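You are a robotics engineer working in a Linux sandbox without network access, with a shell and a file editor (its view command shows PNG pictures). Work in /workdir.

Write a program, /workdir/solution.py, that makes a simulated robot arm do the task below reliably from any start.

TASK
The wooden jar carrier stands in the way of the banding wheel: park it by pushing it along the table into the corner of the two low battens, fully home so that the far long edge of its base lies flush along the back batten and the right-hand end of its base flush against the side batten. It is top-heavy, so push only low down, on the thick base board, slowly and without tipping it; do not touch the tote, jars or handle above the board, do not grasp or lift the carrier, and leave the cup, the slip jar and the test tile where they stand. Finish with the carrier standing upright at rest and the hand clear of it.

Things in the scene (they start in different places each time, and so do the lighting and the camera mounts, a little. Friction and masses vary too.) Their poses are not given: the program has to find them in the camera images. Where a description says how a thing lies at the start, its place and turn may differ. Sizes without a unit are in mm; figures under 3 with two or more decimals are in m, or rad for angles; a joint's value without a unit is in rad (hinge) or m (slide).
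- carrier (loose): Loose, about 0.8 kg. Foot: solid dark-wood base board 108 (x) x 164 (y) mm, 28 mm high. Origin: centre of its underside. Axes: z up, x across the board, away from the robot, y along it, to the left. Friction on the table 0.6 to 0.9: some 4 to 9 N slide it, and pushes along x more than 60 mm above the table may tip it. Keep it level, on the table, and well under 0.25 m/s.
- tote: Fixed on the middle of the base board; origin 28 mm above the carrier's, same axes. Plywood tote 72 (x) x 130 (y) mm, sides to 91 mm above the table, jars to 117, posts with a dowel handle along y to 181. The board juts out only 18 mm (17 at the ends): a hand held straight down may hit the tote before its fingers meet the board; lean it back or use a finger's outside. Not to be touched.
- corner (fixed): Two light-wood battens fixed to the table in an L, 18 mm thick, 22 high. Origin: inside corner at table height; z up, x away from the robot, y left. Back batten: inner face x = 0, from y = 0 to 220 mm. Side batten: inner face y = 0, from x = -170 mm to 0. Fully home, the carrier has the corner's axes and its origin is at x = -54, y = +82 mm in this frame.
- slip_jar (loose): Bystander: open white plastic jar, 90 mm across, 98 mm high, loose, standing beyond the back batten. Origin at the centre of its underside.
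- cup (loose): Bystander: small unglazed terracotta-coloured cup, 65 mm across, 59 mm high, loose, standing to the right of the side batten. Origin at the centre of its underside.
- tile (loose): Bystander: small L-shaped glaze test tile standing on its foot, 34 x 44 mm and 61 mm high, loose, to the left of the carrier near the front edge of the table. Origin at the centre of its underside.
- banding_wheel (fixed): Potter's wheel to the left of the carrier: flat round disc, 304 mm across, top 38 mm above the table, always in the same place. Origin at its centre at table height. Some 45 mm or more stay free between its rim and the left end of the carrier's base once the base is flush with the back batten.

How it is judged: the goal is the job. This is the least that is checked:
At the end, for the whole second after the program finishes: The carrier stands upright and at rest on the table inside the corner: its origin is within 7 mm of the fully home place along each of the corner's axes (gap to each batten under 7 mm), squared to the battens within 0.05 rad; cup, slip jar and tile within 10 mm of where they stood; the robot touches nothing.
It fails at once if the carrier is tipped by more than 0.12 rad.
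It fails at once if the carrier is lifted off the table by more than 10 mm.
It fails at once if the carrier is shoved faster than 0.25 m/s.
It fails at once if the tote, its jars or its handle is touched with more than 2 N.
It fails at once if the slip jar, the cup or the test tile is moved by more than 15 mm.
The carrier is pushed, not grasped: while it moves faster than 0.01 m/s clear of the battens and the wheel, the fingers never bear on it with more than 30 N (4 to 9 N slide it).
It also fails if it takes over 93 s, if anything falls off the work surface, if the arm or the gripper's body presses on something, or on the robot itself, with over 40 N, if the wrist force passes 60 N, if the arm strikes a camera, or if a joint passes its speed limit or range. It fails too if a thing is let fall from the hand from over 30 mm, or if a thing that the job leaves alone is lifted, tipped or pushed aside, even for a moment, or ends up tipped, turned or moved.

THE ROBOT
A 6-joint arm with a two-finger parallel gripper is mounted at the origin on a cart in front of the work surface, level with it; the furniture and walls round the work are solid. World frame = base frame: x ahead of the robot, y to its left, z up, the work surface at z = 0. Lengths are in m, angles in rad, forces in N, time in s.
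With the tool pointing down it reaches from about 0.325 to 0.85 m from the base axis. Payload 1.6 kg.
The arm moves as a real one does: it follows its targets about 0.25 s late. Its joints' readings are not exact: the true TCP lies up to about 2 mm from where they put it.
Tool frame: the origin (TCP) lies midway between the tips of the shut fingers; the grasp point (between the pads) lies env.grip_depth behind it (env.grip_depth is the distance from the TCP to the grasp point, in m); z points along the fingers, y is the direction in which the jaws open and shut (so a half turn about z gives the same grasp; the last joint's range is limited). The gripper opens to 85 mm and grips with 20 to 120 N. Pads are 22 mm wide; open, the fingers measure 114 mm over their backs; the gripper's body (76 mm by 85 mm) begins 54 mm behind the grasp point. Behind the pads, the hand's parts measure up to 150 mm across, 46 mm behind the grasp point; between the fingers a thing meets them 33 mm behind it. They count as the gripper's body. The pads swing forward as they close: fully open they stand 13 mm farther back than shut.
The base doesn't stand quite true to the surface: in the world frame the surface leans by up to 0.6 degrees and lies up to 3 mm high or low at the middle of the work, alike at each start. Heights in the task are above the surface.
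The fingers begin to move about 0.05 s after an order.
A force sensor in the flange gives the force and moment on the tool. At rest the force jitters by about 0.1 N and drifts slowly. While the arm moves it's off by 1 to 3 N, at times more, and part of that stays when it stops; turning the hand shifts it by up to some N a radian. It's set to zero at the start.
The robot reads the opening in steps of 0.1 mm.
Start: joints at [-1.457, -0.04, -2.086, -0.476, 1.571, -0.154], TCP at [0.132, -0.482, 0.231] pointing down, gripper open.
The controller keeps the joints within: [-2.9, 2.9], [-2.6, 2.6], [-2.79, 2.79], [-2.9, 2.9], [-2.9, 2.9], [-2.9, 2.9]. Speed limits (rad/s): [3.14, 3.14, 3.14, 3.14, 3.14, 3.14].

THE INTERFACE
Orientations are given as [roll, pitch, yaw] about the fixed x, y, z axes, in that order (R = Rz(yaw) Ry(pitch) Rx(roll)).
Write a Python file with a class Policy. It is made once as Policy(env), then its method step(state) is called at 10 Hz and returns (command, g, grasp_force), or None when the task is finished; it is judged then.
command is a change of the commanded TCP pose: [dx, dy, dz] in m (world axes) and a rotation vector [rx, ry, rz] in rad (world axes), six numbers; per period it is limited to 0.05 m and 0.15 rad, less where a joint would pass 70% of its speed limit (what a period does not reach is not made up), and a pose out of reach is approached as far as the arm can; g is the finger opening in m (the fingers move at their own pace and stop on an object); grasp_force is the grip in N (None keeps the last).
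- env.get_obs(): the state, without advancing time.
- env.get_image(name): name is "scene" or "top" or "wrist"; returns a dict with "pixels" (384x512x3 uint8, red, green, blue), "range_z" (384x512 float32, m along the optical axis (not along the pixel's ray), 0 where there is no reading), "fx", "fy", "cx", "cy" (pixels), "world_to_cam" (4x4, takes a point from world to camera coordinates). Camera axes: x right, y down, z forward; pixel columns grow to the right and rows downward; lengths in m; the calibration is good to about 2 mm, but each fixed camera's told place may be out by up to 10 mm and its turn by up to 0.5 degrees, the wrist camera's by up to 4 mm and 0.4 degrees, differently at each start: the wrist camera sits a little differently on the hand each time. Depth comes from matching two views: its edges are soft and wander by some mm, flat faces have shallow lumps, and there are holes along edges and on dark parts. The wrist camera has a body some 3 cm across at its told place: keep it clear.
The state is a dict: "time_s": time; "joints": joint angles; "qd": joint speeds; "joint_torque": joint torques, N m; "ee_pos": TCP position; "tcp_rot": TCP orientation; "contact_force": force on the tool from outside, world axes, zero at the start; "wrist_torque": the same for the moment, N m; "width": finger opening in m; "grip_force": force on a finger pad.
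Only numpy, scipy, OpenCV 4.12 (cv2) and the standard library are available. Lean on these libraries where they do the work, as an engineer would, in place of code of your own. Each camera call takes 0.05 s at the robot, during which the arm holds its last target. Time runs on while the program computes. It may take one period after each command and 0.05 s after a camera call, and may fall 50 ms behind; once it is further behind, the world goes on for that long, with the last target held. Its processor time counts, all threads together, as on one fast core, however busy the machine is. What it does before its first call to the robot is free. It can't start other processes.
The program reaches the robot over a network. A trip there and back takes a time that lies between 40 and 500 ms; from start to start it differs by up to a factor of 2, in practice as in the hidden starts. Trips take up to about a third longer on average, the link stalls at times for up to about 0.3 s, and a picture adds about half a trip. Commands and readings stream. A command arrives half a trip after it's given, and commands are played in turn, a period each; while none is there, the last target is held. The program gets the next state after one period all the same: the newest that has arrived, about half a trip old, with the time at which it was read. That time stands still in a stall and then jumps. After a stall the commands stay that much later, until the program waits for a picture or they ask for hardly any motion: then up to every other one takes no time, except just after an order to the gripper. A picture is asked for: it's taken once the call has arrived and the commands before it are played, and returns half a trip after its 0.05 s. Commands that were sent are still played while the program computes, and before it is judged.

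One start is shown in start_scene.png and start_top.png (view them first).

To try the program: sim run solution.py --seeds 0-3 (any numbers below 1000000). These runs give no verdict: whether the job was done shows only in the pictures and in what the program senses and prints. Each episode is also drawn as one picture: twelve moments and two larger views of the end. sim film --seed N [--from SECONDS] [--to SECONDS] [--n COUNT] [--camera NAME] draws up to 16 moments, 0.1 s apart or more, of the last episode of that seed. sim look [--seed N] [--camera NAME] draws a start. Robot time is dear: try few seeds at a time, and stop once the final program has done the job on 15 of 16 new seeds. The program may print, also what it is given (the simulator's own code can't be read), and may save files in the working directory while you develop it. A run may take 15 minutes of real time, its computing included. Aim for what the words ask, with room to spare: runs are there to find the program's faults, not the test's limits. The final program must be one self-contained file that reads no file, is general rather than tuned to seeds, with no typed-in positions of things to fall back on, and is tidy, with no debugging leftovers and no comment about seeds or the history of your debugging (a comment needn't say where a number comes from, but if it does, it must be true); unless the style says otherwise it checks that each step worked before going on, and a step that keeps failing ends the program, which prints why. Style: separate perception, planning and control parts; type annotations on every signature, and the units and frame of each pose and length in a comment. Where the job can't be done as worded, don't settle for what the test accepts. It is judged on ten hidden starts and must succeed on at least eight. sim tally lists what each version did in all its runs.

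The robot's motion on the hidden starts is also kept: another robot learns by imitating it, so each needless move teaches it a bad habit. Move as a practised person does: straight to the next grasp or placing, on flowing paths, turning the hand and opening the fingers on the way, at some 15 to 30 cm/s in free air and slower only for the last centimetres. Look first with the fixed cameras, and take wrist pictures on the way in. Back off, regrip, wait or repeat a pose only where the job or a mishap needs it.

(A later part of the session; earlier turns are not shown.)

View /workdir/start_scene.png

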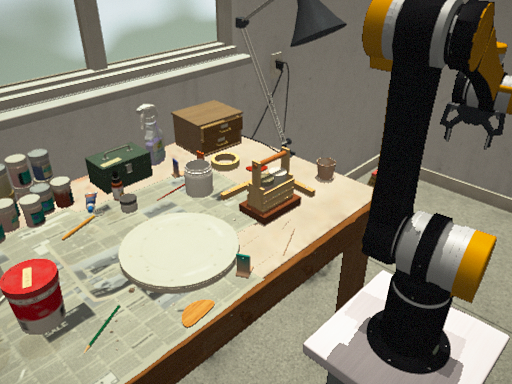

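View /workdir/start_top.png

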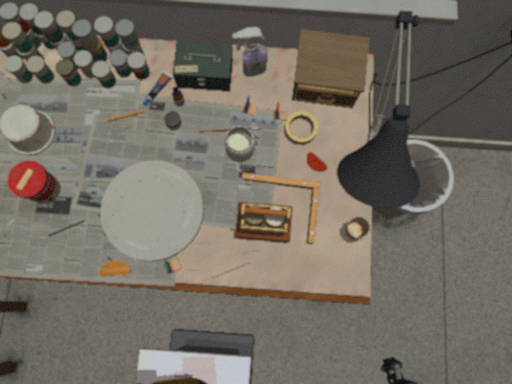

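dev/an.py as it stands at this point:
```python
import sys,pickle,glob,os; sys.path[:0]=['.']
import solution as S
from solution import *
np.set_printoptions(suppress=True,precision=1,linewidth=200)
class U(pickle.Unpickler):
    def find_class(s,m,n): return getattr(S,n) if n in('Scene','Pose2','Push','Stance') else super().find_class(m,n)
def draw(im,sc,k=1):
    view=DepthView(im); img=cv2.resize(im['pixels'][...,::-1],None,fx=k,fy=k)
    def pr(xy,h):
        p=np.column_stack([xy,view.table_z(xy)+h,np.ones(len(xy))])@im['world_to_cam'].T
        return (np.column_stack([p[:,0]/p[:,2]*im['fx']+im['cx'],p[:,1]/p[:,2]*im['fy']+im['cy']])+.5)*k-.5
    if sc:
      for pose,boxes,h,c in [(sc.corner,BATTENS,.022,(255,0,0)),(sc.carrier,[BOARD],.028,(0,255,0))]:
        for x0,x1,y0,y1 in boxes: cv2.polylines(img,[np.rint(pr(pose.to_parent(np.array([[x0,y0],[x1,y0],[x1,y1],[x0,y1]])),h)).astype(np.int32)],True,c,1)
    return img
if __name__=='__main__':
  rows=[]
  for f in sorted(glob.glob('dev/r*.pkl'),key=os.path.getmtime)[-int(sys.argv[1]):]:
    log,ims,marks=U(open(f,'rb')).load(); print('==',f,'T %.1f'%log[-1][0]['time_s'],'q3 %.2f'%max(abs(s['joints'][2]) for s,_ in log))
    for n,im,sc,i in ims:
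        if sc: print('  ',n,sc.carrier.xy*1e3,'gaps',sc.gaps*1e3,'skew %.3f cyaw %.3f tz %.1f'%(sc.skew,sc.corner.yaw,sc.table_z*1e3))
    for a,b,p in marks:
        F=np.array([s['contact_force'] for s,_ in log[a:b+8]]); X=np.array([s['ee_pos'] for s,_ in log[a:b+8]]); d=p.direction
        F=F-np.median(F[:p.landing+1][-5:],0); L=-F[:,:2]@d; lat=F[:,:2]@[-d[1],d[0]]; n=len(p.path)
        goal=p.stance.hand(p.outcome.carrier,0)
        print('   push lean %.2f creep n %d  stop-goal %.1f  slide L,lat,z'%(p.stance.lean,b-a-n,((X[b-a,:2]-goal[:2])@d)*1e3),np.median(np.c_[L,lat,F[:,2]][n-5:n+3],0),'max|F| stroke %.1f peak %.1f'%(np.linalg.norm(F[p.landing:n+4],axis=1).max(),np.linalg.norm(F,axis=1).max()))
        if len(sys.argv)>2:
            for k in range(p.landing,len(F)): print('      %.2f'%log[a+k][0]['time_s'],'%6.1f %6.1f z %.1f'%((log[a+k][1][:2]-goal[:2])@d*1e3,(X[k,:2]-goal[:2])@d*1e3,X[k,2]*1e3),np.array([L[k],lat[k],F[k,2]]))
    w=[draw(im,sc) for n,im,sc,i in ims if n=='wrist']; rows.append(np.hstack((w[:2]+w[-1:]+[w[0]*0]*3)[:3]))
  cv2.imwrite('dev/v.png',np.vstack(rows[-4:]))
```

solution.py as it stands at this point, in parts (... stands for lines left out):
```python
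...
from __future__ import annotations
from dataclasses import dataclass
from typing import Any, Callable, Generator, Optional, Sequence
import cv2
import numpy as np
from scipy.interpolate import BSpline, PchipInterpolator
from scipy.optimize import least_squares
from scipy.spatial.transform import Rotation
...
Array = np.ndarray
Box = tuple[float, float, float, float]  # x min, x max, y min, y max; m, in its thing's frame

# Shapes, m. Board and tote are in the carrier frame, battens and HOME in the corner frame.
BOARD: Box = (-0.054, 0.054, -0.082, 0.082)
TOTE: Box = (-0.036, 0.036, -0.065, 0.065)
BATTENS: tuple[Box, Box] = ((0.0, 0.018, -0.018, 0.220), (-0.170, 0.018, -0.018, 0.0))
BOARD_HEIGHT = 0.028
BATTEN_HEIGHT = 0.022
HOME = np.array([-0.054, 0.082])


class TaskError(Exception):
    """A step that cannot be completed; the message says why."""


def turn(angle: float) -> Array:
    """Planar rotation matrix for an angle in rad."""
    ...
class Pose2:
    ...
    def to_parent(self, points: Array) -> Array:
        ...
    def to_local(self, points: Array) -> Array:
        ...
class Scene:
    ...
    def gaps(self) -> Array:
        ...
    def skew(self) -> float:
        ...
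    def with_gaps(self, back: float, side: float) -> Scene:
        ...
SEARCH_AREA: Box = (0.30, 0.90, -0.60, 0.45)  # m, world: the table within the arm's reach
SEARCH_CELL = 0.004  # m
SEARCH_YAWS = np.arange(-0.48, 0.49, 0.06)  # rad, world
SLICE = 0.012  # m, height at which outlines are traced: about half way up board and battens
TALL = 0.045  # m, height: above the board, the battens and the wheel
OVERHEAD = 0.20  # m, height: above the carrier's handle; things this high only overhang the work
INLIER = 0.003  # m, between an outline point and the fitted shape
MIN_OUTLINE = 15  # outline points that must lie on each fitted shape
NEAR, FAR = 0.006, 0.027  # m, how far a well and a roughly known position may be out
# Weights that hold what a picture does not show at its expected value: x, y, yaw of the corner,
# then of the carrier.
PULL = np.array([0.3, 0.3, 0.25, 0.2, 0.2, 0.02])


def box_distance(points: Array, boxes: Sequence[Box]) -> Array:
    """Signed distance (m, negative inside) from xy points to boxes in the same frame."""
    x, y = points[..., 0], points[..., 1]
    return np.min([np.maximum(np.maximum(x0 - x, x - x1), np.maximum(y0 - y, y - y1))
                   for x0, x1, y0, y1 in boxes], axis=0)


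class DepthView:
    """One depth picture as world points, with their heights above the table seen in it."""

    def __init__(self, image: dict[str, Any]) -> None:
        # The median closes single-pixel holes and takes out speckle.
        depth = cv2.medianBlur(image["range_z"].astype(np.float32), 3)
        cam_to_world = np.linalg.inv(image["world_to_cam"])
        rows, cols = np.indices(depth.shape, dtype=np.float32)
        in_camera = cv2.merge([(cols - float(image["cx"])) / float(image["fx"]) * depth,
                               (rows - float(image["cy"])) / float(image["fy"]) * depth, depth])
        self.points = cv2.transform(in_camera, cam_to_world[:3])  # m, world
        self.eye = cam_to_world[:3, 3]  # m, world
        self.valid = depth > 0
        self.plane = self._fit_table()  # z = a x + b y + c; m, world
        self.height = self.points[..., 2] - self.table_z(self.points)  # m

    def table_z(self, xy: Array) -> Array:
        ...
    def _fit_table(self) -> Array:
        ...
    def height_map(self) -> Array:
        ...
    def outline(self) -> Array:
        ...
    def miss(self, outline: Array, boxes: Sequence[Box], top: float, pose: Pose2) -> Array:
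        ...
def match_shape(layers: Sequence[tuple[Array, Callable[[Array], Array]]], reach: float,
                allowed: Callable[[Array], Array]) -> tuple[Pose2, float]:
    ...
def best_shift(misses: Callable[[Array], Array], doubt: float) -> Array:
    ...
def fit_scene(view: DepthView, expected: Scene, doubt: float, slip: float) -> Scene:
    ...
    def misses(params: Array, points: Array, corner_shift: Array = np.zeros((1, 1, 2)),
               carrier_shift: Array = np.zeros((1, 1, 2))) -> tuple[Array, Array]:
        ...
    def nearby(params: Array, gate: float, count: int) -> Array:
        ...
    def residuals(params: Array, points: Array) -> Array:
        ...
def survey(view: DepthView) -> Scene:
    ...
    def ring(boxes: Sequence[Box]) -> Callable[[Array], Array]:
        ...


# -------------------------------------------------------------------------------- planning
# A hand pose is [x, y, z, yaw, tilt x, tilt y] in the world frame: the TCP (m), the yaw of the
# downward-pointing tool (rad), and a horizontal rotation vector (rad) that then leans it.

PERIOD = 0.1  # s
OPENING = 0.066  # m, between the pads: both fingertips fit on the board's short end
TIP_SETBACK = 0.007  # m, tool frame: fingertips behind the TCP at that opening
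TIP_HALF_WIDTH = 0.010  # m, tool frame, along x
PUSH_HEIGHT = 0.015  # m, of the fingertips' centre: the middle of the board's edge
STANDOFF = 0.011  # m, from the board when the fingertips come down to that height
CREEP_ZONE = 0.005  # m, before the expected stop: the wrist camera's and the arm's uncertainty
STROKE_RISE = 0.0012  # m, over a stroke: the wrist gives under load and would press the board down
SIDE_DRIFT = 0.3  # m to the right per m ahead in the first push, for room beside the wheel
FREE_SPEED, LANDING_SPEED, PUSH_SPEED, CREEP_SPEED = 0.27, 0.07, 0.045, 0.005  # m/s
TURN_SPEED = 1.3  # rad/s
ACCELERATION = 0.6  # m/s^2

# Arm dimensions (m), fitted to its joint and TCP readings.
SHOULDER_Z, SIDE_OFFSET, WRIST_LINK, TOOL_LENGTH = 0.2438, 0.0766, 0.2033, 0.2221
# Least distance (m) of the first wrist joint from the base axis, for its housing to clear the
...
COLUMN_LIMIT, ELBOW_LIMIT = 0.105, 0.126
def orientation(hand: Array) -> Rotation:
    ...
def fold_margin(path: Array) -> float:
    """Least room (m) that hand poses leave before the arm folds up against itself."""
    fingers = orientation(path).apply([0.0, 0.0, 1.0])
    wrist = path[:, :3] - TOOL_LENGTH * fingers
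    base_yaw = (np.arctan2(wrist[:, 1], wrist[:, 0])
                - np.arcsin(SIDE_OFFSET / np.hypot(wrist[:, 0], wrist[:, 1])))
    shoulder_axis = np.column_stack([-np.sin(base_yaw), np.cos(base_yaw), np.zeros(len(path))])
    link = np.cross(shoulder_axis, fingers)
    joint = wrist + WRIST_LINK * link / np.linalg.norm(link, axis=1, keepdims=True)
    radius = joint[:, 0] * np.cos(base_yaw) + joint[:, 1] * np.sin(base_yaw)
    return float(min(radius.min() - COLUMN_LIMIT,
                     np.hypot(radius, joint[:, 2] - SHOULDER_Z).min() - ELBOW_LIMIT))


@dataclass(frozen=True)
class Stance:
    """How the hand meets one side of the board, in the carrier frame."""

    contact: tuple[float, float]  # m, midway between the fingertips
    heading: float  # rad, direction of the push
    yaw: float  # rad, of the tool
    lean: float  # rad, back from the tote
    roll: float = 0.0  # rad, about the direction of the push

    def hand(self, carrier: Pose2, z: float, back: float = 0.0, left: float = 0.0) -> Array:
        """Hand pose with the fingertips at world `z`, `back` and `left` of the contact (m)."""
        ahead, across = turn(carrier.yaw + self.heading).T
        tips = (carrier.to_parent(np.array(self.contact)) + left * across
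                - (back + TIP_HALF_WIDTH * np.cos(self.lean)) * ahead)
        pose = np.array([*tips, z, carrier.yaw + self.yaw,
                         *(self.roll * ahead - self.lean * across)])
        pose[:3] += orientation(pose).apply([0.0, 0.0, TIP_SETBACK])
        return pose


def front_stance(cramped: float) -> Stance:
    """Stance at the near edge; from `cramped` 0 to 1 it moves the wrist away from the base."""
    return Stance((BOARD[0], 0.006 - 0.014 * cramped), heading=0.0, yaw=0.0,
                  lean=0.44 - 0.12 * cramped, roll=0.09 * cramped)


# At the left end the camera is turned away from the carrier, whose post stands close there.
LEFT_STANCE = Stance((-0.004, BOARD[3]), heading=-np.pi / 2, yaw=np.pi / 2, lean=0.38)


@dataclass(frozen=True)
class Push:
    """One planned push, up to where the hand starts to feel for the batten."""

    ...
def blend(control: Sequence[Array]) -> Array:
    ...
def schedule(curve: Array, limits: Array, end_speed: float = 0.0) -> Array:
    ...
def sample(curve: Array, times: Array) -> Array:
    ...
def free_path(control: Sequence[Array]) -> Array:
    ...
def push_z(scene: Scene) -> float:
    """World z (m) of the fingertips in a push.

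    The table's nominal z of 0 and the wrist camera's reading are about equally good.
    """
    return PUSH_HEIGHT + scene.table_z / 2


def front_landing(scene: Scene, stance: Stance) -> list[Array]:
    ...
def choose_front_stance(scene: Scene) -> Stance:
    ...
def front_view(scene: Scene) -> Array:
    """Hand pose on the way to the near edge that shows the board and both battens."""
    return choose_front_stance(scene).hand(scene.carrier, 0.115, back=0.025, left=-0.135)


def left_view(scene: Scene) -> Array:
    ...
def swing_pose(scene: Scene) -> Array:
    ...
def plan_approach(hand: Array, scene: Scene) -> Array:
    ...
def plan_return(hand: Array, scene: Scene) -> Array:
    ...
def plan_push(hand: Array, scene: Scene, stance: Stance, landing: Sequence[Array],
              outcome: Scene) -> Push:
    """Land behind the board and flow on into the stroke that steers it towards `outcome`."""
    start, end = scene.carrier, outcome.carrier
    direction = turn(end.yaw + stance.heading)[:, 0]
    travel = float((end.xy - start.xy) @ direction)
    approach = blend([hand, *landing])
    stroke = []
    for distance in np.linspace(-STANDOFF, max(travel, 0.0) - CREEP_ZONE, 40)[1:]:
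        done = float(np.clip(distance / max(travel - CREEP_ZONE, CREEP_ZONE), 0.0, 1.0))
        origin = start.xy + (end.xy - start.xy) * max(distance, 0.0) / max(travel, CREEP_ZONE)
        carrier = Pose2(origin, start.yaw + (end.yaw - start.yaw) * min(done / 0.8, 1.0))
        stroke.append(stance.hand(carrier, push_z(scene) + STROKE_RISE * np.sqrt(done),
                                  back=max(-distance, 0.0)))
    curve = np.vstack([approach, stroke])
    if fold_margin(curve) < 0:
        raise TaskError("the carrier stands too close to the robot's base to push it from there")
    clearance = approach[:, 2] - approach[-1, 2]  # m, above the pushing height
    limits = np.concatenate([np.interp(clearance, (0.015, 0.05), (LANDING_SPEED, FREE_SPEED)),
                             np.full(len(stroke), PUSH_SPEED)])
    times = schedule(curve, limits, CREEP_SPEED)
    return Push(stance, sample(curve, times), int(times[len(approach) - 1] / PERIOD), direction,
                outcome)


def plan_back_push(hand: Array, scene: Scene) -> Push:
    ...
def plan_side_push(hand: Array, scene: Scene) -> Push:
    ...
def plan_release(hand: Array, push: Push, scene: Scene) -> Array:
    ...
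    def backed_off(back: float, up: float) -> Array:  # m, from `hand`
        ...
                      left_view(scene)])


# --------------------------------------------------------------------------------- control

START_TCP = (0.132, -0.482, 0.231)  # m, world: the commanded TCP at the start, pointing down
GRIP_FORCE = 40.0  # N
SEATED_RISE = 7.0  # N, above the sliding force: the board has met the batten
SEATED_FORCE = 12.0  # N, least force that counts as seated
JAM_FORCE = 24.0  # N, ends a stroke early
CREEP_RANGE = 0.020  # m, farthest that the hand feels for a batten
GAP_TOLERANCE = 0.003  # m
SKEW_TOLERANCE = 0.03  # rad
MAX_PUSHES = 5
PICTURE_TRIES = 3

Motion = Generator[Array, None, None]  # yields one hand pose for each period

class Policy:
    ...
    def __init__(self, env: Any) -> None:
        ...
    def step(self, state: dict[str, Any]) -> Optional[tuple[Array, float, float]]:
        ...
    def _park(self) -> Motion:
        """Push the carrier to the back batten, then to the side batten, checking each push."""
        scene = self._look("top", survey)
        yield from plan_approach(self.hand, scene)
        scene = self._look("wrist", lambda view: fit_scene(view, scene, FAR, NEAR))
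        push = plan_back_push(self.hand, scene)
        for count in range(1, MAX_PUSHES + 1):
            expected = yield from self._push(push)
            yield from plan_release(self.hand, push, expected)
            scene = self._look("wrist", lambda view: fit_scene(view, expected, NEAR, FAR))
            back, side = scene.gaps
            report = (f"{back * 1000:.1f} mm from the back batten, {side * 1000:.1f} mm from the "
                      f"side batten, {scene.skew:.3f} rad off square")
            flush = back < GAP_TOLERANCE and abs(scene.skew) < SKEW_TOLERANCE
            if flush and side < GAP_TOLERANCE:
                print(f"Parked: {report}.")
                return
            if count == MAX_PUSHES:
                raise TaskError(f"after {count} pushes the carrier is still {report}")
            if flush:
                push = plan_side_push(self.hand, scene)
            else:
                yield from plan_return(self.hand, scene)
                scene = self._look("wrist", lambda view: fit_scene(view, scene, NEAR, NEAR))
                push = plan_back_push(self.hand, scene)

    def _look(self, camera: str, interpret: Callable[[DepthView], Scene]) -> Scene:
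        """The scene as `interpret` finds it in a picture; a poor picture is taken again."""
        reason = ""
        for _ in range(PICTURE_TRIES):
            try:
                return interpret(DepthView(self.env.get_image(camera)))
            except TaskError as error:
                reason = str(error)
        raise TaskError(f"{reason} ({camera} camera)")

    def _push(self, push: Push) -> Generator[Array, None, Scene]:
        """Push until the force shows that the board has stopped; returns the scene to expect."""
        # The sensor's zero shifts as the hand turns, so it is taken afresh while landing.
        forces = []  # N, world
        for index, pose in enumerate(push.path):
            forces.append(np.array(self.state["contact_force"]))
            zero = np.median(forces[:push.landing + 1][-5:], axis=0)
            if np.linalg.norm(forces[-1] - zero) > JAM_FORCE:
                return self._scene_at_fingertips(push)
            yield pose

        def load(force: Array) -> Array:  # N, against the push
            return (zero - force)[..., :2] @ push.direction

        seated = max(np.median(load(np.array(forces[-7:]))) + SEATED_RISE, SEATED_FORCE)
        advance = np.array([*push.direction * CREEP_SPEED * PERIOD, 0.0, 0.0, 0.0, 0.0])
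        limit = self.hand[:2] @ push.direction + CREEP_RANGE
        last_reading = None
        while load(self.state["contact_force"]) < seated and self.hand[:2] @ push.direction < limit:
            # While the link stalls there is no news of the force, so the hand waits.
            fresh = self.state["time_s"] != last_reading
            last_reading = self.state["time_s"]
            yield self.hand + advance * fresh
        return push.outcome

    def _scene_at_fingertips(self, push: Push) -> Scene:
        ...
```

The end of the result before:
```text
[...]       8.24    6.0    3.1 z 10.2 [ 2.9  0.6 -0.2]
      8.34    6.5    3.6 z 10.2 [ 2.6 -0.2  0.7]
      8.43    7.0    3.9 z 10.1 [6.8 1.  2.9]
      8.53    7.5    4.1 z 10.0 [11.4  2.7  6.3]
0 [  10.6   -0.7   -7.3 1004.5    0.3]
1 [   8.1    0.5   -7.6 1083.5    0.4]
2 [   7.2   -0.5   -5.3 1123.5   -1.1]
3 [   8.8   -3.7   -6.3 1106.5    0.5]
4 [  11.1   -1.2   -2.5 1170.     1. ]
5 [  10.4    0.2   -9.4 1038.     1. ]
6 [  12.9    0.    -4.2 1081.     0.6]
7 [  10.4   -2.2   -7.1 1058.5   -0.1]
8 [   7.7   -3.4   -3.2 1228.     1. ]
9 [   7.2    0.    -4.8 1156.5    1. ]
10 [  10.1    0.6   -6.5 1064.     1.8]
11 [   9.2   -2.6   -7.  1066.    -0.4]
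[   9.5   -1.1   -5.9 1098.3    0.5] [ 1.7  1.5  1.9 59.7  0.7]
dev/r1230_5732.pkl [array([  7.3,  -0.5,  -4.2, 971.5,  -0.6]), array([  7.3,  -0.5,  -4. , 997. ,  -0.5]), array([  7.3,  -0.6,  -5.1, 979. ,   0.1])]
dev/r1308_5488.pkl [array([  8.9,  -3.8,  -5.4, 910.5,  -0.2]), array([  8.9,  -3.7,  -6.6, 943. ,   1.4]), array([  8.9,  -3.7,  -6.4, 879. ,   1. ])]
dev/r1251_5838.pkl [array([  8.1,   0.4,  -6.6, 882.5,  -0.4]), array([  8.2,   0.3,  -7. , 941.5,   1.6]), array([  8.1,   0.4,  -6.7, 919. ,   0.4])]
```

```bash
cd /workdir; python3 - <<'E'
s=open('solution.py').read()
def R(a,b):
    global s
    assert s.count(a)==1,(a,s.count(a)); s=s.replace(a,b)
R('''OPENING = 0.066  # m, between the pads: both fingertips fit on the board's short end
''','')
R('''HOME = np.array([-0.054, 0.082])
''','''HOME = np.array([-0.054, 0.082])
OPENING = 0.066  # m, between the pads throughout: both fingertips fit on the board's short end
''')
R('''PULL = np.array([0.3, 0.3, 0.25, 0.2, 0.2, 0.02])
''','''PULL = np.array([0.3, 0.3, 0.25, 0.2, 0.2, 0.02])

# The wrist camera's told mount in the tool frame (rad, m), and where it sees the ends of the
# pads' near edges, midway between the fingers, when that mount is right (m, tool frame).
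CAMERA_AXES = Rotation.from_euler("zy", [np.pi / 2, -0.2776]).as_matrix()
CAMERA_ORIGIN = np.array([0.0686, -0.0181, -0.1428])
PAD_LANDMARK = np.array([0.0105, 0.0, -0.0125])
''')
R('''class DepthView:
    """One depth picture as world points, with their heights above the table seen in it."""

    def __init__(self, image: dict[str, Any]) -> None:
        # The median closes single-pixel holes and takes out speckle.
''','''def mount_error(in_camera: Array) -> Array:
    """How far (m, camera frame) the wrist camera sees the fingertips from where they are.

    `in_camera` holds the picture's points (m, camera frame).
    """
    depth = in_camera[..., 2]
    points = in_camera[(depth > 0) & (depth < 0.17)] @ CAMERA_AXES.T + CAMERA_ORIGIN  # m, tool
    behind = PAD_LANDMARK[2] - points[:, 2]  # m, along the fingers from their ends
    tips = []
    for side in (-1, 1):
        finger = ((np.abs(side * points[:, 1] - OPENING / 2 - 0.004) < 0.012)
                  & (np.abs(points[:, 0]) < 0.02) & (np.abs(behind - 0.006) < 0.022))
        shank = finger & (np.abs(behind - 0.012) < 0.008)
        if shank.sum() < 100:
            raise TaskError("the fingertips are not in view")
        edge_x = np.percentile(points[shank, 0], 85)
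        edge = points[finger & (np.abs(points[:, 0] - edge_x) < 0.002)]
        tips.append((edge_x, np.median(edge[:, 1]), np.percentile(edge[:, 2], 97)))
    return (np.mean(tips, axis=0) - PAD_LANDMARK) @ CAMERA_AXES


class DepthView:
    """One depth picture as world points, with their heights above the table seen in it."""

    def __init__(self, image: dict[str, Any], on_wrist: bool = False) -> None:
        # The median closes single-pixel holes and takes out speckle.
''')
R('''        self.points = cv2.transform(''','''        if on_wrist:
            cam_to_world[:3, 3] -= cam_to_world[:3, :3] @ mount_error(in_camera)
        self.points = cv2.transform(''')
R('DepthView(self.env.get_image(camera))','DepthView(self.env.get_image(camera), camera == "wrist")')
R("TIP_HALF_WIDTH = 0.010  # m, tool frame, along x","TIP_REACH = 0.0083  # m, tool frame, along x: where a leaning fingertip meets the board")
s=s.replace("TIP_HALF_WIDTH","TIP_REACH")
R("CREEP_ZONE = 0.005  # m, before the expected stop: the wrist camera's and the arm's uncertainty","CREEP_ZONE = 0.003  # m, before the expected stop, where the hand starts to feel for it")
R("FREE_SPEED, LANDING_SPEED, PUSH_SPEED, CREEP_SPEED = 0.27, 0.07, 0.045, 0.005  # m/s","FREE_SPEED, LANDING_SPEED, PUSH_SPEED = 0.27, 0.08, 0.045  # m/s")
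R('''    lean: float  # rad, back from the tote
''','''    lean: float  # rad, back from the tote
    creep: float  # m/s, while feeling for the batten: slower where the arm is stiffer
''')
R("lean=0.44 - 0.12 * cramped, roll","lean=0.44 - 0.12 * cramped, creep=0.003, roll")
R("yaw=np.pi / 2, lean=0.38)","yaw=np.pi / 2, lean=0.38,\n                     creep=0.006)")
R("schedule(curve, limits, CREEP_SPEED)","schedule(curve, limits, stance.creep)")
R("push.direction * CREEP_SPEED * PERIOD","push.direction * push.stance.creep * PERIOD")
R('''    """World z (m) of the fingertips in a push.

    The table's nominal z of 0 and the wrist camera's reading are about equally good.
    """
    return PUSH_HEIGHT + scene.table_z / 2
''','''    """World z (m) of the fingertips in a push."""
    return scene.table_z + PUSH_HEIGHT
''')
R("left=-0.135","left=-0.125")
R("fit_scene(view, expected, NEAR, FAR)","fit_scene(view, expected, INLIER, FAR)")
R("SEATED_RISE = 7.0","SEATED_RISE = 6.0"); R("SEATED_FORCE = 12.0","SEATED_FORCE = 11.0")
R("CREEP_RANGE = 0.020","CREEP_RANGE = 0.015"); R("GAP_TOLERANCE = 0.003","GAP_TOLERANCE = 0.0025")
open('solution.py','w').write(s)
E
sed -i 's/def draw(im,sc,k=1):/def draw(im,sc,k=1):\n    v=DepthView(im,True); im=dict(im); T=np.linalg.inv(im["world_to_cam"]); T[:3,3]=v.eye; im["world_to_cam"]=np.linalg.inv(T)/' dev/an.py
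cat solution.py dev/wrap.py > dev/x.py; sim run dev/x.py --seeds 8-11 | grep -v drawn; python3 dev/an.py 4
```

View /workdir/dev/v.png

```text
seed 8: ran (16.2 s, 0.17 s of it while the program computed)
  peaks (forces smoothed over 0.04 s; joint_speed as a share of its limit): {'wrist_N': 30.19, 'joint_speed': 0.35}
  printed:
    Parked: -1.8 mm from the back batten, -0.3 mm from the side batten, -0.003 rad off square.
    log 966_5860
seed 9: ran (16.07 s, 0.17 s of it while the program computed)
  peaks (forces smoothed over 0.04 s; joint_speed as a share of its limit): {'wrist_N': 27.45, 'joint_speed': 0.29}
  printed:
    Parked: -2.1 mm from the back batten, -0.8 mm from the side batten, 0.005 rad off square.
    log 1679_5652
seed 10: ran (15.78 s, 0.16 s of it while the program computed)
  peaks (forces smoothed over 0.04 s; joint_speed as a share of its limit): {'wrist_N': 31.6, 'joint_speed': 0.3}
  printed:
    Parked: -1.3 mm from the back batten, 0.2 mm from the side batten, 0.000 rad off square.
    log 1438_5699
seed 11: ran (15.5 s, 0.17 s of it while the program computed)
  peaks (forces smoothed over 0.04 s; joint_speed as a share of its limit): {'wrist_N': 25.0, 'joint_speed': 0.43}
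  printed:
    Parked: -0.1 mm from the back batten, -0.4 mm from the side batten, 0.001 rad off square.
    log 1489_5717
4 run
== dev/r1438_5699.pkl T 14.1 q3 2.44
   top [ 540.9 -186.7] gaps [74.6 49.3] skew 0.166 cyaw -0.071 tz -3.6
   wrist [ 541.3 -190.1] gaps [73.6 47.1] skew 0.134 cyaw -0.059 tz -0.8
   wrist [ 614.6 -215. ] gaps [-1.2 27.3] skew -0.003 cyaw -0.061 tz -0.0
   wrist [ 613.1 -242.8] gaps [-1.3  0.2] skew 0.000 cyaw -0.060 tz -0.3
   push lean 0.44 creep n 18  stop-goal 0.2  slide L,lat,z [5.9 1.9 2.6] max|F| stroke 7.7 peak 33.0
   push lean 0.38 creep n 13  stop-goal -0.6  slide L,lat,z [ 5.9 -0.8  1.9] max|F| stroke 11.1 peak 22.0
== dev/r1489_5717.pkl T 13.8 q3 2.77
   top [ 449.4 -119.7] gaps [85.  72.5] skew -0.126 cyaw -0.108 tz -4.2
   wrist [ 460.3 -118.4] gaps [87.8 70.5] skew -0.141 cyaw -0.097 tz -2.1
   wrist [ 546.2 -149.7] gaps [-2.3 46.2] skew 0.006 cyaw -0.095 tz 0.1
   wrist [ 540.9 -196.5] gaps [-0.1 -0.4] skew 0.001 cyaw -0.093 tz -0.3
   push lean 0.32 creep n 12  stop-goal -1.5  slide L,lat,z [ 2.3  0.2 -1.9] max|F| stroke 4.2 peak 25.2
   push lean 0.38 creep n 12  stop-goal -0.3  slide L,lat,z [ 4.7 -2.8  0.7] max|F| stroke 6.5 peak 18.5
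== dev/r966_5860.pkl T 14.2 q3 2.62
   top [ 494.  -154.2] gaps [60.3 54.7] skew -0.046 cyaw 0.047 tz -1.5
   wrist [ 494. -147.] gaps [61.3 54.5] skew -0.053 cyaw 0.060 tz -1.3
   wrist [ 557.5 -159.9] gaps [-0.7 37.3] skew 0.008 cyaw 0.054 tz -0.1
   wrist [ 558.7 -197.1] gaps [-1.8 -0.3] skew -0.003 cyaw 0.052 tz 0.4
   push lean 0.44 creep n 16  stop-goal -0.4  slide L,lat,z [ 2.6  1.  -2.3] max|F| stroke 5.0 peak 24.4
   push lean 0.38 creep n 13  stop-goal -1.2  slide L,lat,z [ 2.1 -0.8  0.6] max|F| stroke 5.9 peak 30.4
== dev/r1679_5652.pkl T 14.3 q3 2.48
   top [ 550.3 -134.9] gaps [67.2 68.1] skew 0.189 cyaw 0.031 tz -2.0
   wrist [ 540.  -136.5] gaps [66.2 70.3] skew 0.166 cyaw 0.063 tz 0.3
   wrist [ 608.9 -149.4] gaps [-2.  52.2] skew -0.001 cyaw 0.063 tz 0.7
   wrist [ 611.7 -202. ] gaps [-2.1 -0.8] skew 0.005 cyaw 0.059 tz 0.6
   push lean 0.44 creep n 16  stop-goal -0.0  slide L,lat,z [4.2 1.4 3.4] max|F| stroke 7.1 peak 24.2
   push lean 0.38 creep n 15  stop-goal 0.2  slide L,lat,z [ 6.5 -3.   2.5] max|F| stroke 11.5 peak 26.6
```

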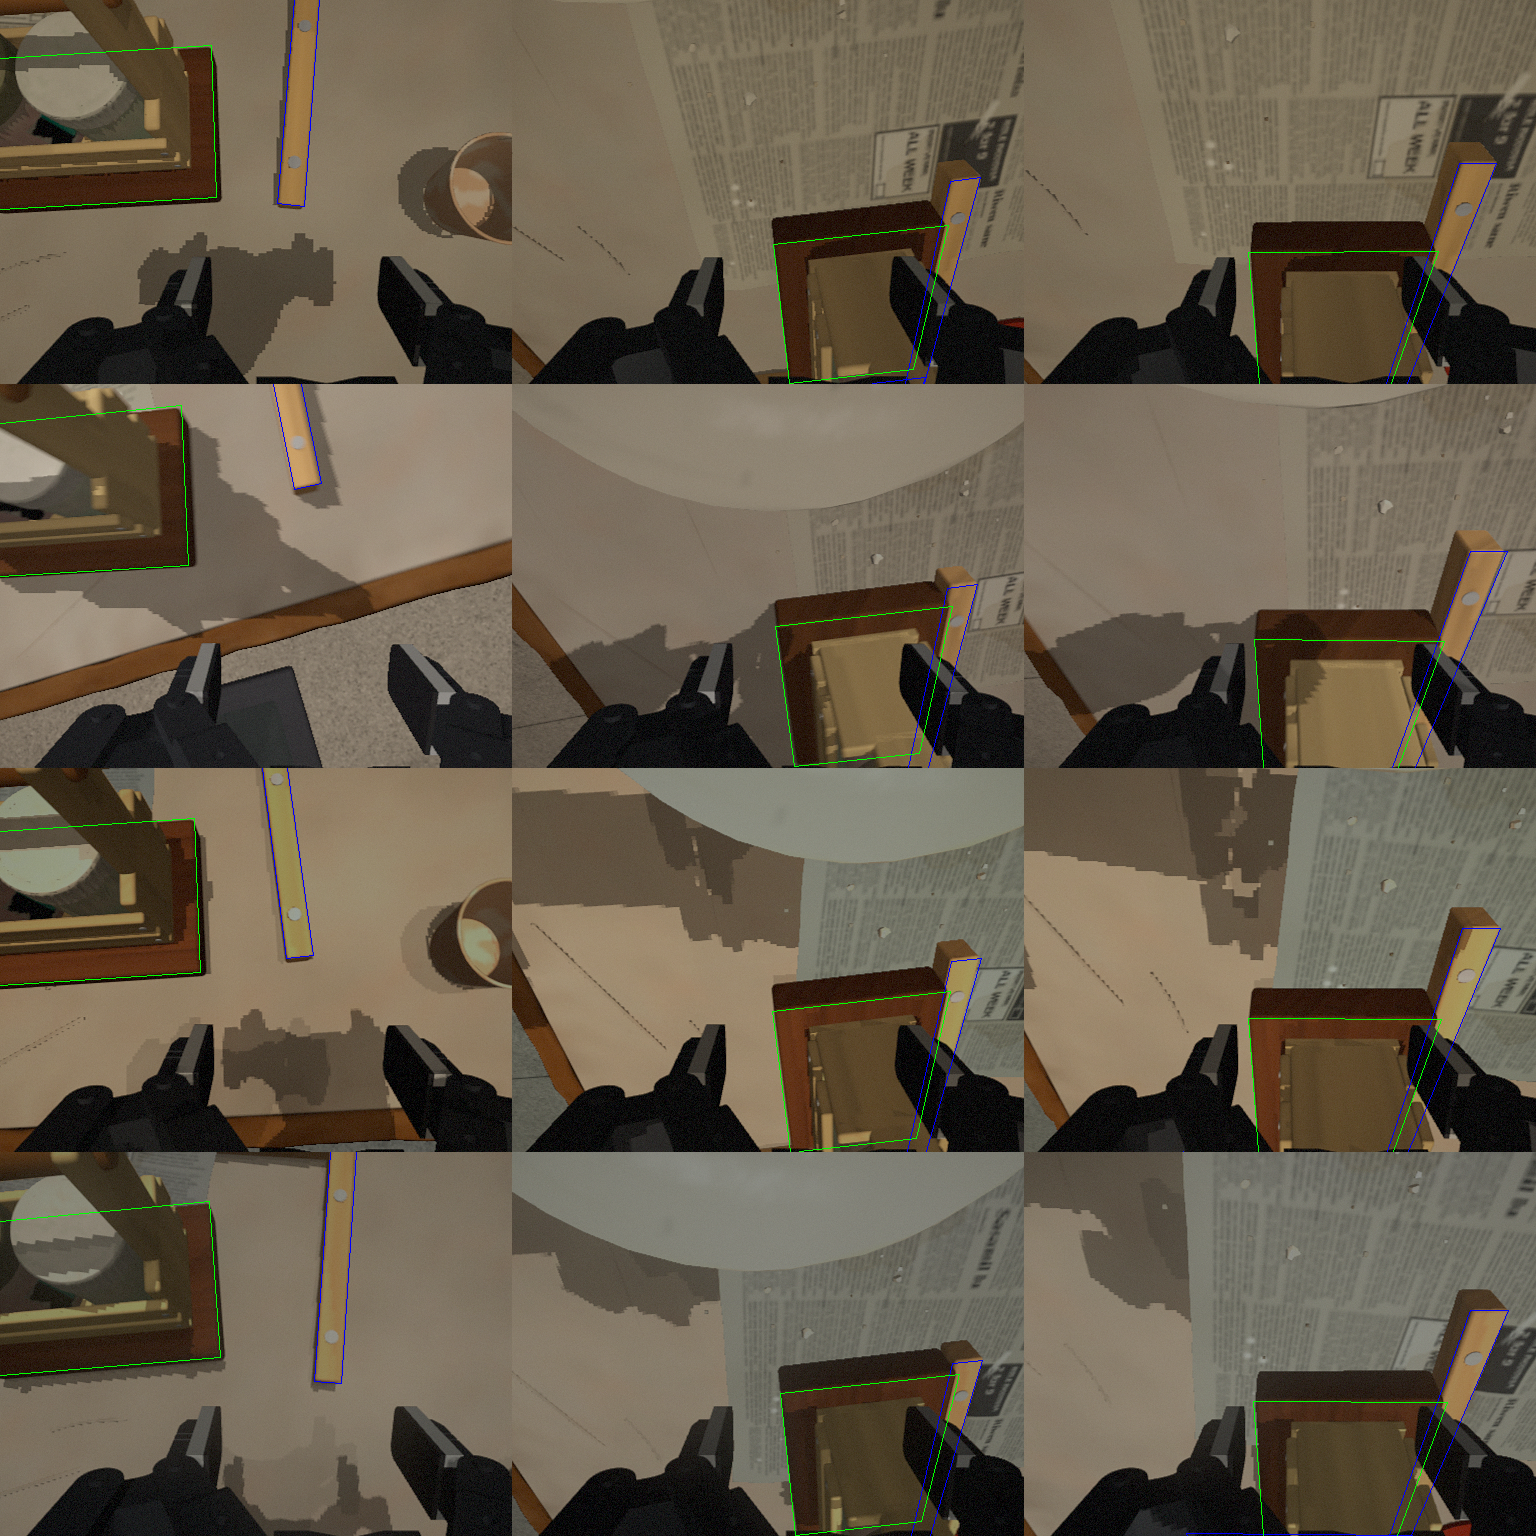

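```bash
cd /workdir; sim film --seed 11 --from 2.5 --to 14 --n 12 --camera scene
cat > dev/sab.py <<'E'

_Q = Policy
class Policy(_Q):
    n=0
    def _push(s,p):
        s.n+=1
        if s.n in (1,3):
            yield from p.path[:-2]
            return p.outcome
        return (yield from super()._push(p))
E
cat solution.py dev/wrap.py dev/sab.py > dev/y.py; sim run dev/y.py --seeds 5; python3 dev/an.py 1; ls -t pics | head -3
```

```text
picture: /workdir/pics/part_1_11.png
seed 5: ran (24.3 s, 0.17 s of it while the program computed)
  peaks (forces smoothed over 0.04 s; joint_speed as a share of its limit): {'wrist_N': 20.94, 'joint_speed': 0.38}
  printed:
    Parked: -0.7 mm from the back batten, -0.7 mm from the side batten, 0.007 rad off square.
    log 1222_5760
seed 5 drawn, picture: /workdir/pics/film_21_5.png
1 run
== dev/r1222_5760.pkl T 22.5 q3 2.64
   top [ 488.3 -182. ] gaps [87.3 55.2] skew -0.200 cyaw -0.035 tz -7.6
   wrist [ 489.5 -180.3] gaps [88.6 54.4] skew -0.188 cyaw -0.035 tz -1.4
   wrist [ 565.7 -204.6] gaps [12.2 33.3] skew -0.001 cyaw -0.034 tz 0.0
   wrist [ 564.5 -205.4] gaps [12.4 32.2] skew -0.007 cyaw -0.035 tz -0.9
   wrist [ 578.7 -207.5] gaps [-1.3 31.2] skew -0.005 cyaw -0.035 tz -0.5
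   wrist [ 577.8 -225.1] gaps [-0.9 13.1] skew -0.007 cyaw -0.035 tz 0.3
   wrist [ 576.8 -238.6] gaps [-0.7 -0.7] skew 0.007 cyaw -0.048 tz -0.2
   push lean 0.44 creep n 17  stop-goal 0.4  slide L,lat,z [ 0.5  0.1 -0.5] max|F| stroke 5.9 peak 19.4
   push lean 0.38 creep n 11  stop-goal -0.7  slide L,lat,z [ 0.2 -0.6 -0.8] max|F| stroke 4.5 peak 21.4
film_21_5.png
part_1_11.png
film_20_11.png
```

View /workdir/pics/part_1_11.png

View /workdir/pics/film_21_5.png

```bash
cd /workdir; sed -i 's/(.34,.02,0)/(.34,.04,0)/' dev/clear.py; OMP_NUM_THREADS=1 python3 dev/clear.py | cut -c1-110; sed -n '/^def plan_push/,$p' solution.py; awk 'length>100' solution.py
```

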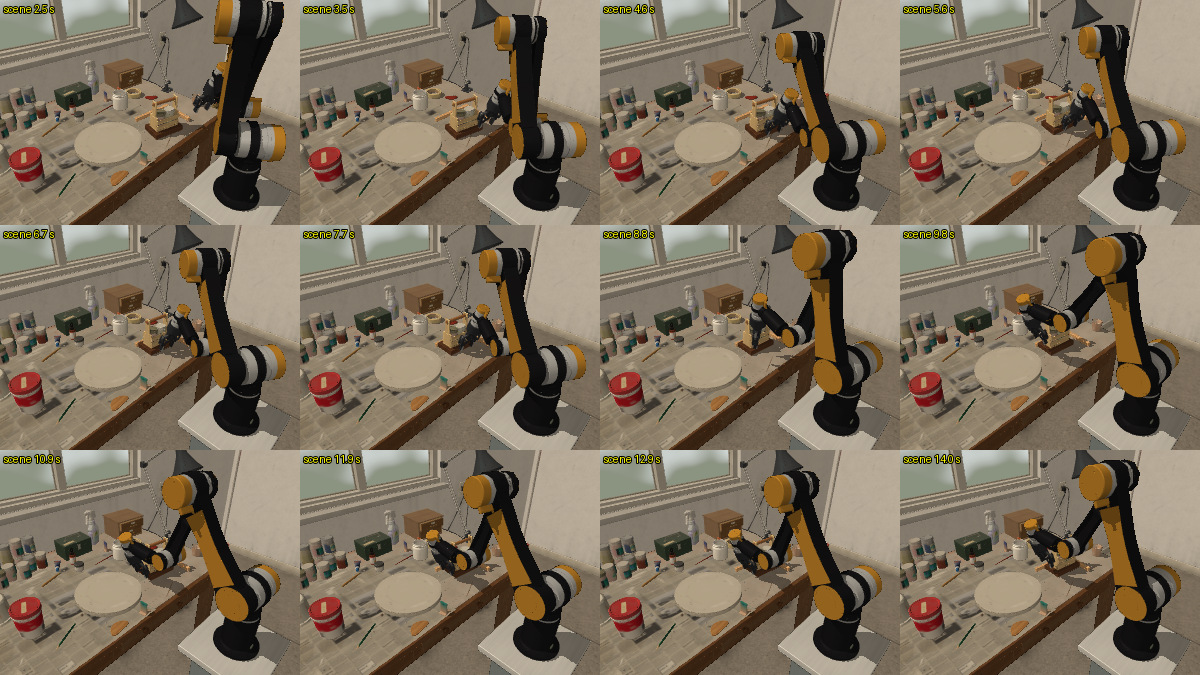

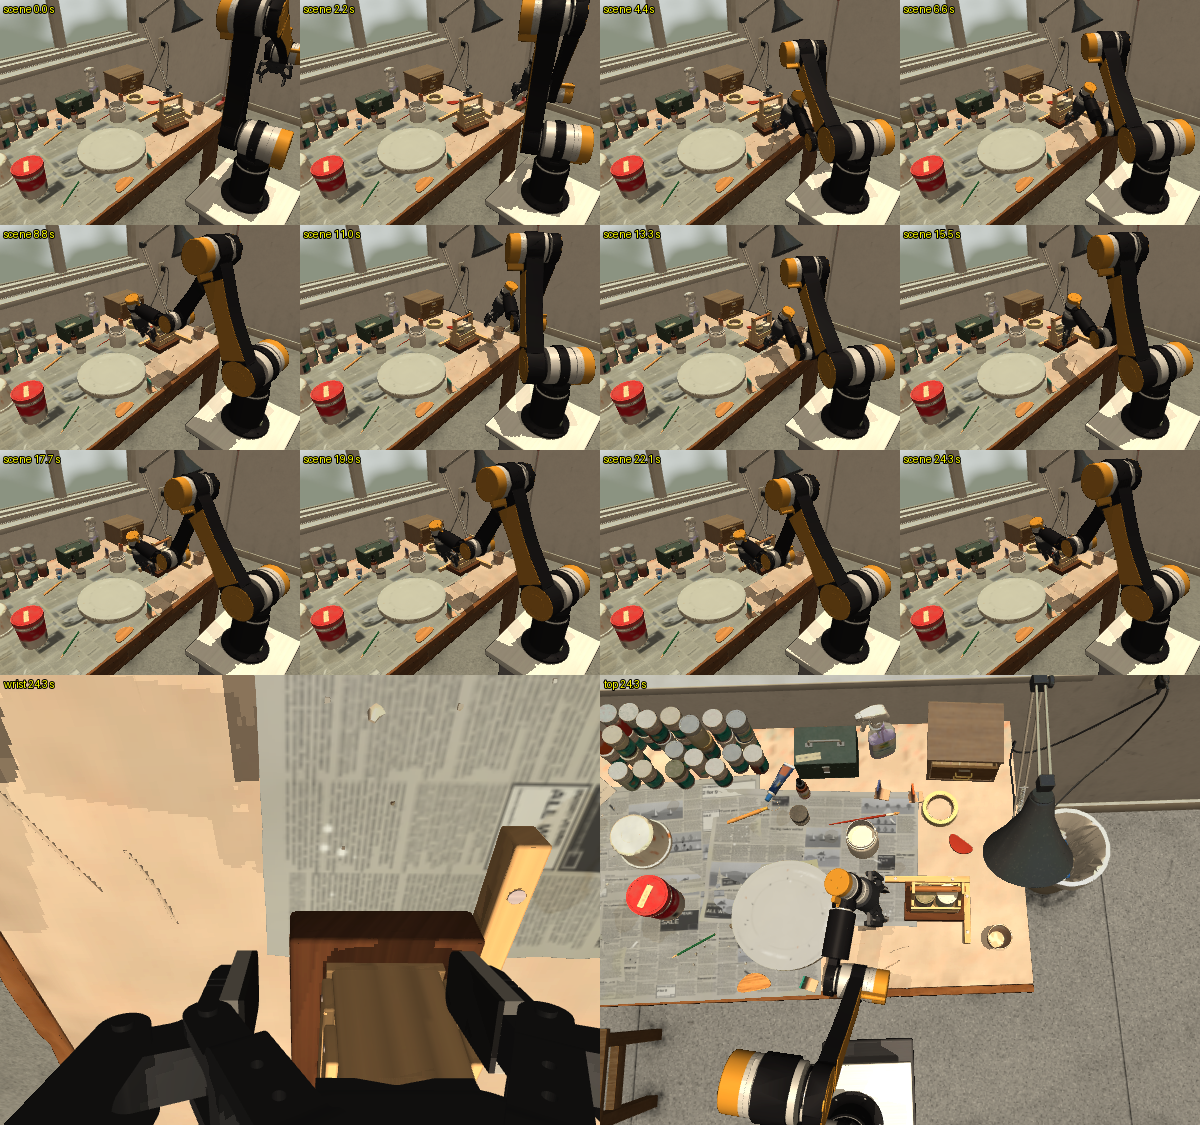

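```text
the carrier stands too close to the robot's base to push it from there (array([ 0.578, -0.28 ]), 0.03, array([
app fold       0.025 (array([ 0.577, -0.279]), -0.07, array([ 0.481, -0.128]), -0.14)
app q4         1.065 (array([ 0.634, -0.305]), -0.07, array([ 0.519, -0.154]), -0.17)
app q3         0.114 (array([ 0.579, -0.291]), 0.03, array([ 0.47 , -0.145]), -0.2)
app -qd        -1.390 (array([ 0.634, -0.305]), -0.07, array([ 0.519, -0.154]), -0.17)
table          0.008 (array([ 0.58 , -0.271]), 0.09, array([ 0.433, -0.14 ]), -0.14)
land1 fold     0.003 (array([ 0.578, -0.273]), 0.04, array([ 0.444, -0.122]), -0.18)
land1 q4       0.422 (array([ 0.579, -0.291]), 0.03, array([ 0.47 , -0.145]), -0.2)
land1 q3       0.044 (array([ 0.575, -0.27 ]), -0.1, array([ 0.45 , -0.112]), 0.1)
land1 -qd      -1.385 (array([ 0.584, -0.276]), -0.09, array([ 0.465, -0.132]), 0.19)
land1 tote     0.014 (array([ 0.58 , -0.271]), 0.09, array([ 0.433, -0.14 ]), -0.14)
land1 cam      0.020 (array([ 0.58 , -0.271]), 0.09, array([ 0.433, -0.14 ]), -0.14)
land1 board    0.001 (array([ 0.58 , -0.271]), 0.09, array([ 0.433, -0.14 ]), -0.14)
land1 cup      0.029 (array([ 0.618, -0.355]), 0.05, array([ 0.473, -0.231]), 0.09)
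end1 tote      0.010 (array([ 0.585, -0.271]), -0.07, array([ 0.465, -0.13 ]), -0.16)
end1 cam       0.016 (array([ 0.585, -0.271]), -0.07, array([ 0.465, -0.13 ]), -0.16)
swing fold     0.019 (array([ 0.576, -0.272]), 0.09, array([ 0.448, -0.15 ]), 0.07)
swing q4       0.643 (array([ 0.585, -0.273]), 0.04, array([ 0.46, -0.12]), 0.2)
swing q3       0.073 (array([ 0.583, -0.277]), 0.1, array([ 0.455, -0.136]), -0.12)
swing -qd      -1.174 (array([ 0.585, -0.271]), -0.08, array([ 0.486, -0.124]), 0.17)
swing tote     0.013 (array([ 0.578, -0.269]), -0.0, array([ 0.439, -0.126]), 0.09)
swing cam      0.019 (array([ 0.578, -0.269]), -0.0, array([ 0.439, -0.126]), 0.09)
land2 tote     0.020 (array([ 0.585, -0.273]), 0.04, array([ 0.46, -0.12]), 0.2)
land2 board    0.004 (array([ 0.585, -0.273]), 0.04, array([ 0.46, -0.12]), 0.2)
land2 batten   0.013 (array([ 0.661, -0.339]), 0.05, array([ 0.546, -0.206]), -0.04)
land2 wheel    0.009 (array([ 0.585, -0.273]), 0.04, array([ 0.46, -0.12]), 0.2)
land2 tile     0.030 (array([ 0.579, -0.277]), 0.09, array([ 0.445, -0.133]), -0.06)
rel tote       0.016 (array([ 0.63 , -0.328]), -0.0, array([ 0.491, -0.173]), -0.06)
rel batten     0.013 (array([ 0.608, -0.322]), -0.0, array([ 0.485, -0.17 ]), -0.14)
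ret fold       0.021 (array([ 0.579, -0.277]), 0.09, array([ 0.445, -0.133]), -0.06)
ret tote       0.012 (array([ 0.643, -0.331]), 0.06, array([ 0.513, -0.182]), -0.03)
1 [18.557 31.329 19.    21.141  9.   ] (array([0.32, 0.35, 0.38, 0.41, 0.44]), array([ 19,   5,   6,   8, 111]
def plan_push(hand: Array, scene: Scene, stance: Stance, landing: Sequence[Array],
              outcome: Scene) -> Push:
    """Land behind the board and flow on into the stroke that steers it towards `outcome`."""
    start, end = scene.carrier, outcome.carrier
    direction = turn(end.yaw + stance.heading)[:, 0]
    travel = float((end.xy - start.xy) @ direction)
    approach = blend([hand, *landing])
    stroke = []
    for distance in np.linspace(-STANDOFF, max(travel, 0.0) - CREEP_ZONE, 40)[1:]:
        done = float(np.clip(distance / max(travel - CREEP_ZONE, CREEP_ZONE), 0.0, 1.0))
        origin = start.xy + (end.xy - start.xy) * max(distance, 0.0) / max(travel, CREEP_ZONE)
        carrier = Pose2(origin, start.yaw + (end.yaw - start.yaw) * min(done / 0.8, 1.0))
        stroke.append(stance.hand(carrier, push_z(scene) + STROKE_RISE * np.sqrt(done),
                                  back=max(-distance, 0.0)))
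    curve = np.vstack([approach, stroke])
    if fold_margin(curve) < 0:
        raise TaskError("the carrier stands too close to the robot's base to push it from there")
    clearance = approach[:, 2] - approach[-1, 2]  # m, above the pushing height
    limits = np.concatenate([np.interp(clearance, (0.015, 0.05), (LANDING_SPEED, FREE_SPEED)),
                             np.full(len(stroke), PUSH_SPEED)])
    times = schedule(curve, limits, stance.creep)
    return Push(stance, sample(curve, times), int(times[len(approach) - 1] / PERIOD), direction,
                outcome)


def plan_back_push(hand: Array, scene: Scene) -> Push:
    """Push on the near edge that squares the carrier and brings it to the back batten."""
    back, side = scene.gaps
    drift = np.clip(side - 0.025, 0.0, SIDE_DRIFT * max(back, 0.0))
    stance = choose_front_stance(scene)
    return plan_push(hand, scene, stance, front_landing(scene, stance),
                     scene.with_gaps(0.0, side - drift))


def plan_side_push(hand: Array, scene: Scene) -> Push:
    """Push on the left end that slides the carrier along the back batten to the side batten."""
    z = push_z(scene)
    landing = [LEFT_STANCE.hand(scene.carrier, z + 0.045, back=0.015),
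               LEFT_STANCE.hand(scene.carrier, z, back=0.014),
               LEFT_STANCE.hand(scene.carrier, z, back=STANDOFF)]
    return plan_push(hand, scene, LEFT_STANCE, landing,
                     scene.with_gaps(min(scene.gaps[0], 0.0), 0.0))


def plan_release(hand: Array, push: Push, scene: Scene) -> Array:
    """Path straight back off the board and on to the left view of the carrier as in `scene`."""
    def backed_off(back: float, up: float) -> Array:  # m, from `hand`
        return hand + np.array([*(-back * push.direction), up, 0.0, 0.0, 0.0])

    if push.stance is LEFT_STANCE:
        return free_path([hand, backed_off(0.020, 0.0), backed_off(0.028, 0.04), left_view(scene)])
    return free_path([hand, backed_off(0.028, 0.0), backed_off(0.040, 0.06), swing_pose(scene),
                      left_view(scene)])


# --------------------------------------------------------------------------------- control

START_TCP = (0.132, -0.482, 0.231)  # m, world: the commanded TCP at the start, pointing down
GRIP_FORCE = 40.0  # N
SEATED_RISE = 6.0  # N, above the sliding force: the board has met the batten
SEATED_FORCE = 11.0  # N, least force that counts as seated
JAM_FORCE = 24.0  # N, ends a stroke early
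CREEP_RANGE = 0.015  # m, farthest that the hand feels for a batten
GAP_TOLERANCE = 0.0025  # m
SKEW_TOLERANCE = 0.03  # rad
MAX_PUSHES = 5
PICTURE_TRIES = 3

Motion = Generator[Array, None, None]  # yields one hand pose for each period


class Policy:
    """Runs the job as a coroutine of hand poses, and turns those into commands."""

    def __init__(self, env: Any) -> None:
        self.env = env
        self.state: dict[str, Any] = {}
        self.hand: Optional[Array] = None  # the commanded hand pose, world
        self.job = self._park()

    def step(self, state: dict[str, Any]) -> Optional[tuple[Array, float, float]]:
        """The next change of TCP pose (m and rad, world), opening (m) and grip (N)."""
        self.state = state
        if self.hand is None:
            self.hand = np.array([*START_TCP, state["tcp_rot"][2], 0.0, 0.0])
        try:
            target = next(self.job)
        except StopIteration:
            return None
        except TaskError as error:
            print(f"Stopped: {error}.")
            return None
        rotation = (orientation(target) * orientation(self.hand).inv()).as_rotvec()
        command = np.concatenate([target[:3] - self.hand[:3], rotation])
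        self.hand = target
        return command, OPENING, GRIP_FORCE

    def _park(self) -> Motion:
        """Push the carrier to the back batten, then to the side batten, checking each push."""
        scene = self._look("top", survey)
        yield from plan_approach(self.hand, scene)
        scene = self._look("wrist", lambda view: fit_scene(view, scene, FAR, NEAR))
        push = plan_back_push(self.hand, scene)
        for count in range(1, MAX_PUSHES + 1):
            expected = yield from self._push(push)
            yield from plan_release(self.hand, push, expected)
            scene = self._look("wrist", lambda view: fit_scene(view, expected, INLIER, FAR))
            back, side = scene.gaps
            report = (f"{back * 1000:.1f} mm from the back batten, {side * 1000:.1f} mm from the "
                      f"side batten, {scene.skew:.3f} rad off square")
            flush = back < GAP_TOLERANCE and abs(scene.skew) < SKEW_TOLERANCE
            if flush and side < GAP_TOLERANCE:
                print(f"Parked: {report}.")
                return
            if count == MAX_PUSHES:
                raise TaskError(f"after {count} pushes the carrier is still {report}")
            if flush:
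                push = plan_side_push(self.hand, scene)
            else:
                yield from plan_return(self.hand, scene)
                scene = self._look("wrist", lambda view: fit_scene(view, scene, NEAR, NEAR))
                push = plan_back_push(self.hand, scene)

    def _look(self, camera: str, interpret: Callable[[DepthView], Scene]) -> Scene:
        """The scene as `interpret` finds it in a picture; a poor picture is taken again."""
        reason = ""
        for _ in range(PICTURE_TRIES):
            try:
                return interpret(DepthView(self.env.get_image(camera), camera == "wrist"))
            except TaskError as error:
                reason = str(error)
        raise TaskError(f"{reason} ({camera} camera)")

    def _push(self, push: Push) -> Generator[Array, None, Scene]:
        """Push until the force shows that the board has stopped; returns the scene to expect."""
        # The sensor's zero shifts as the hand turns, so it is taken afresh while landing.
        forces = []  # N, world
        for index, pose in enumerate(push.path):
            forces.append(np.array(self.state["contact_force"]))
            zero = np.median(forces[:push.landing + 1][-5:], axis=0)
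            if np.linalg.norm(forces[-1] - zero) > JAM_FORCE:
                return self._scene_at_fingertips(push)
            yield pose

        def load(force: Array) -> Array:  # N, against the push
            return (zero - force)[..., :2] @ push.direction

        seated = max(np.median(load(np.array(forces[-7:]))) + SEATED_RISE, SEATED_FORCE)
        advance = np.array([*push.direction * push.stance.creep * PERIOD, 0.0, 0.0, 0.0, 0.0])
        limit = self.hand[:2] @ push.direction + CREEP_RANGE
        last_reading = None
        while load(self.state["contact_force"]) < seated and self.hand[:2] @ push.direction < limit:
            # While the link stalls there is no news of the force, so the hand waits.
            fresh = self.state["time_s"] != last_reading
            last_reading = self.state["time_s"]
            yield self.hand + advance * fresh
        return push.outcome

    def _scene_at_fingertips(self, push: Push) -> Scene:
        """The scene to expect when a stroke has been cut short where the TCP now is."""
        scene = push.outcome
        goal = push.stance.hand(scene.carrier, push_z(scene))
        shortfall = self.state["ee_pos"][:2] - goal[:2]  # m, world
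        return Scene(scene.corner, Pose2(scene.carrier.xy + shortfall, scene.carrier.yaw),
                     scene.table_z)
```

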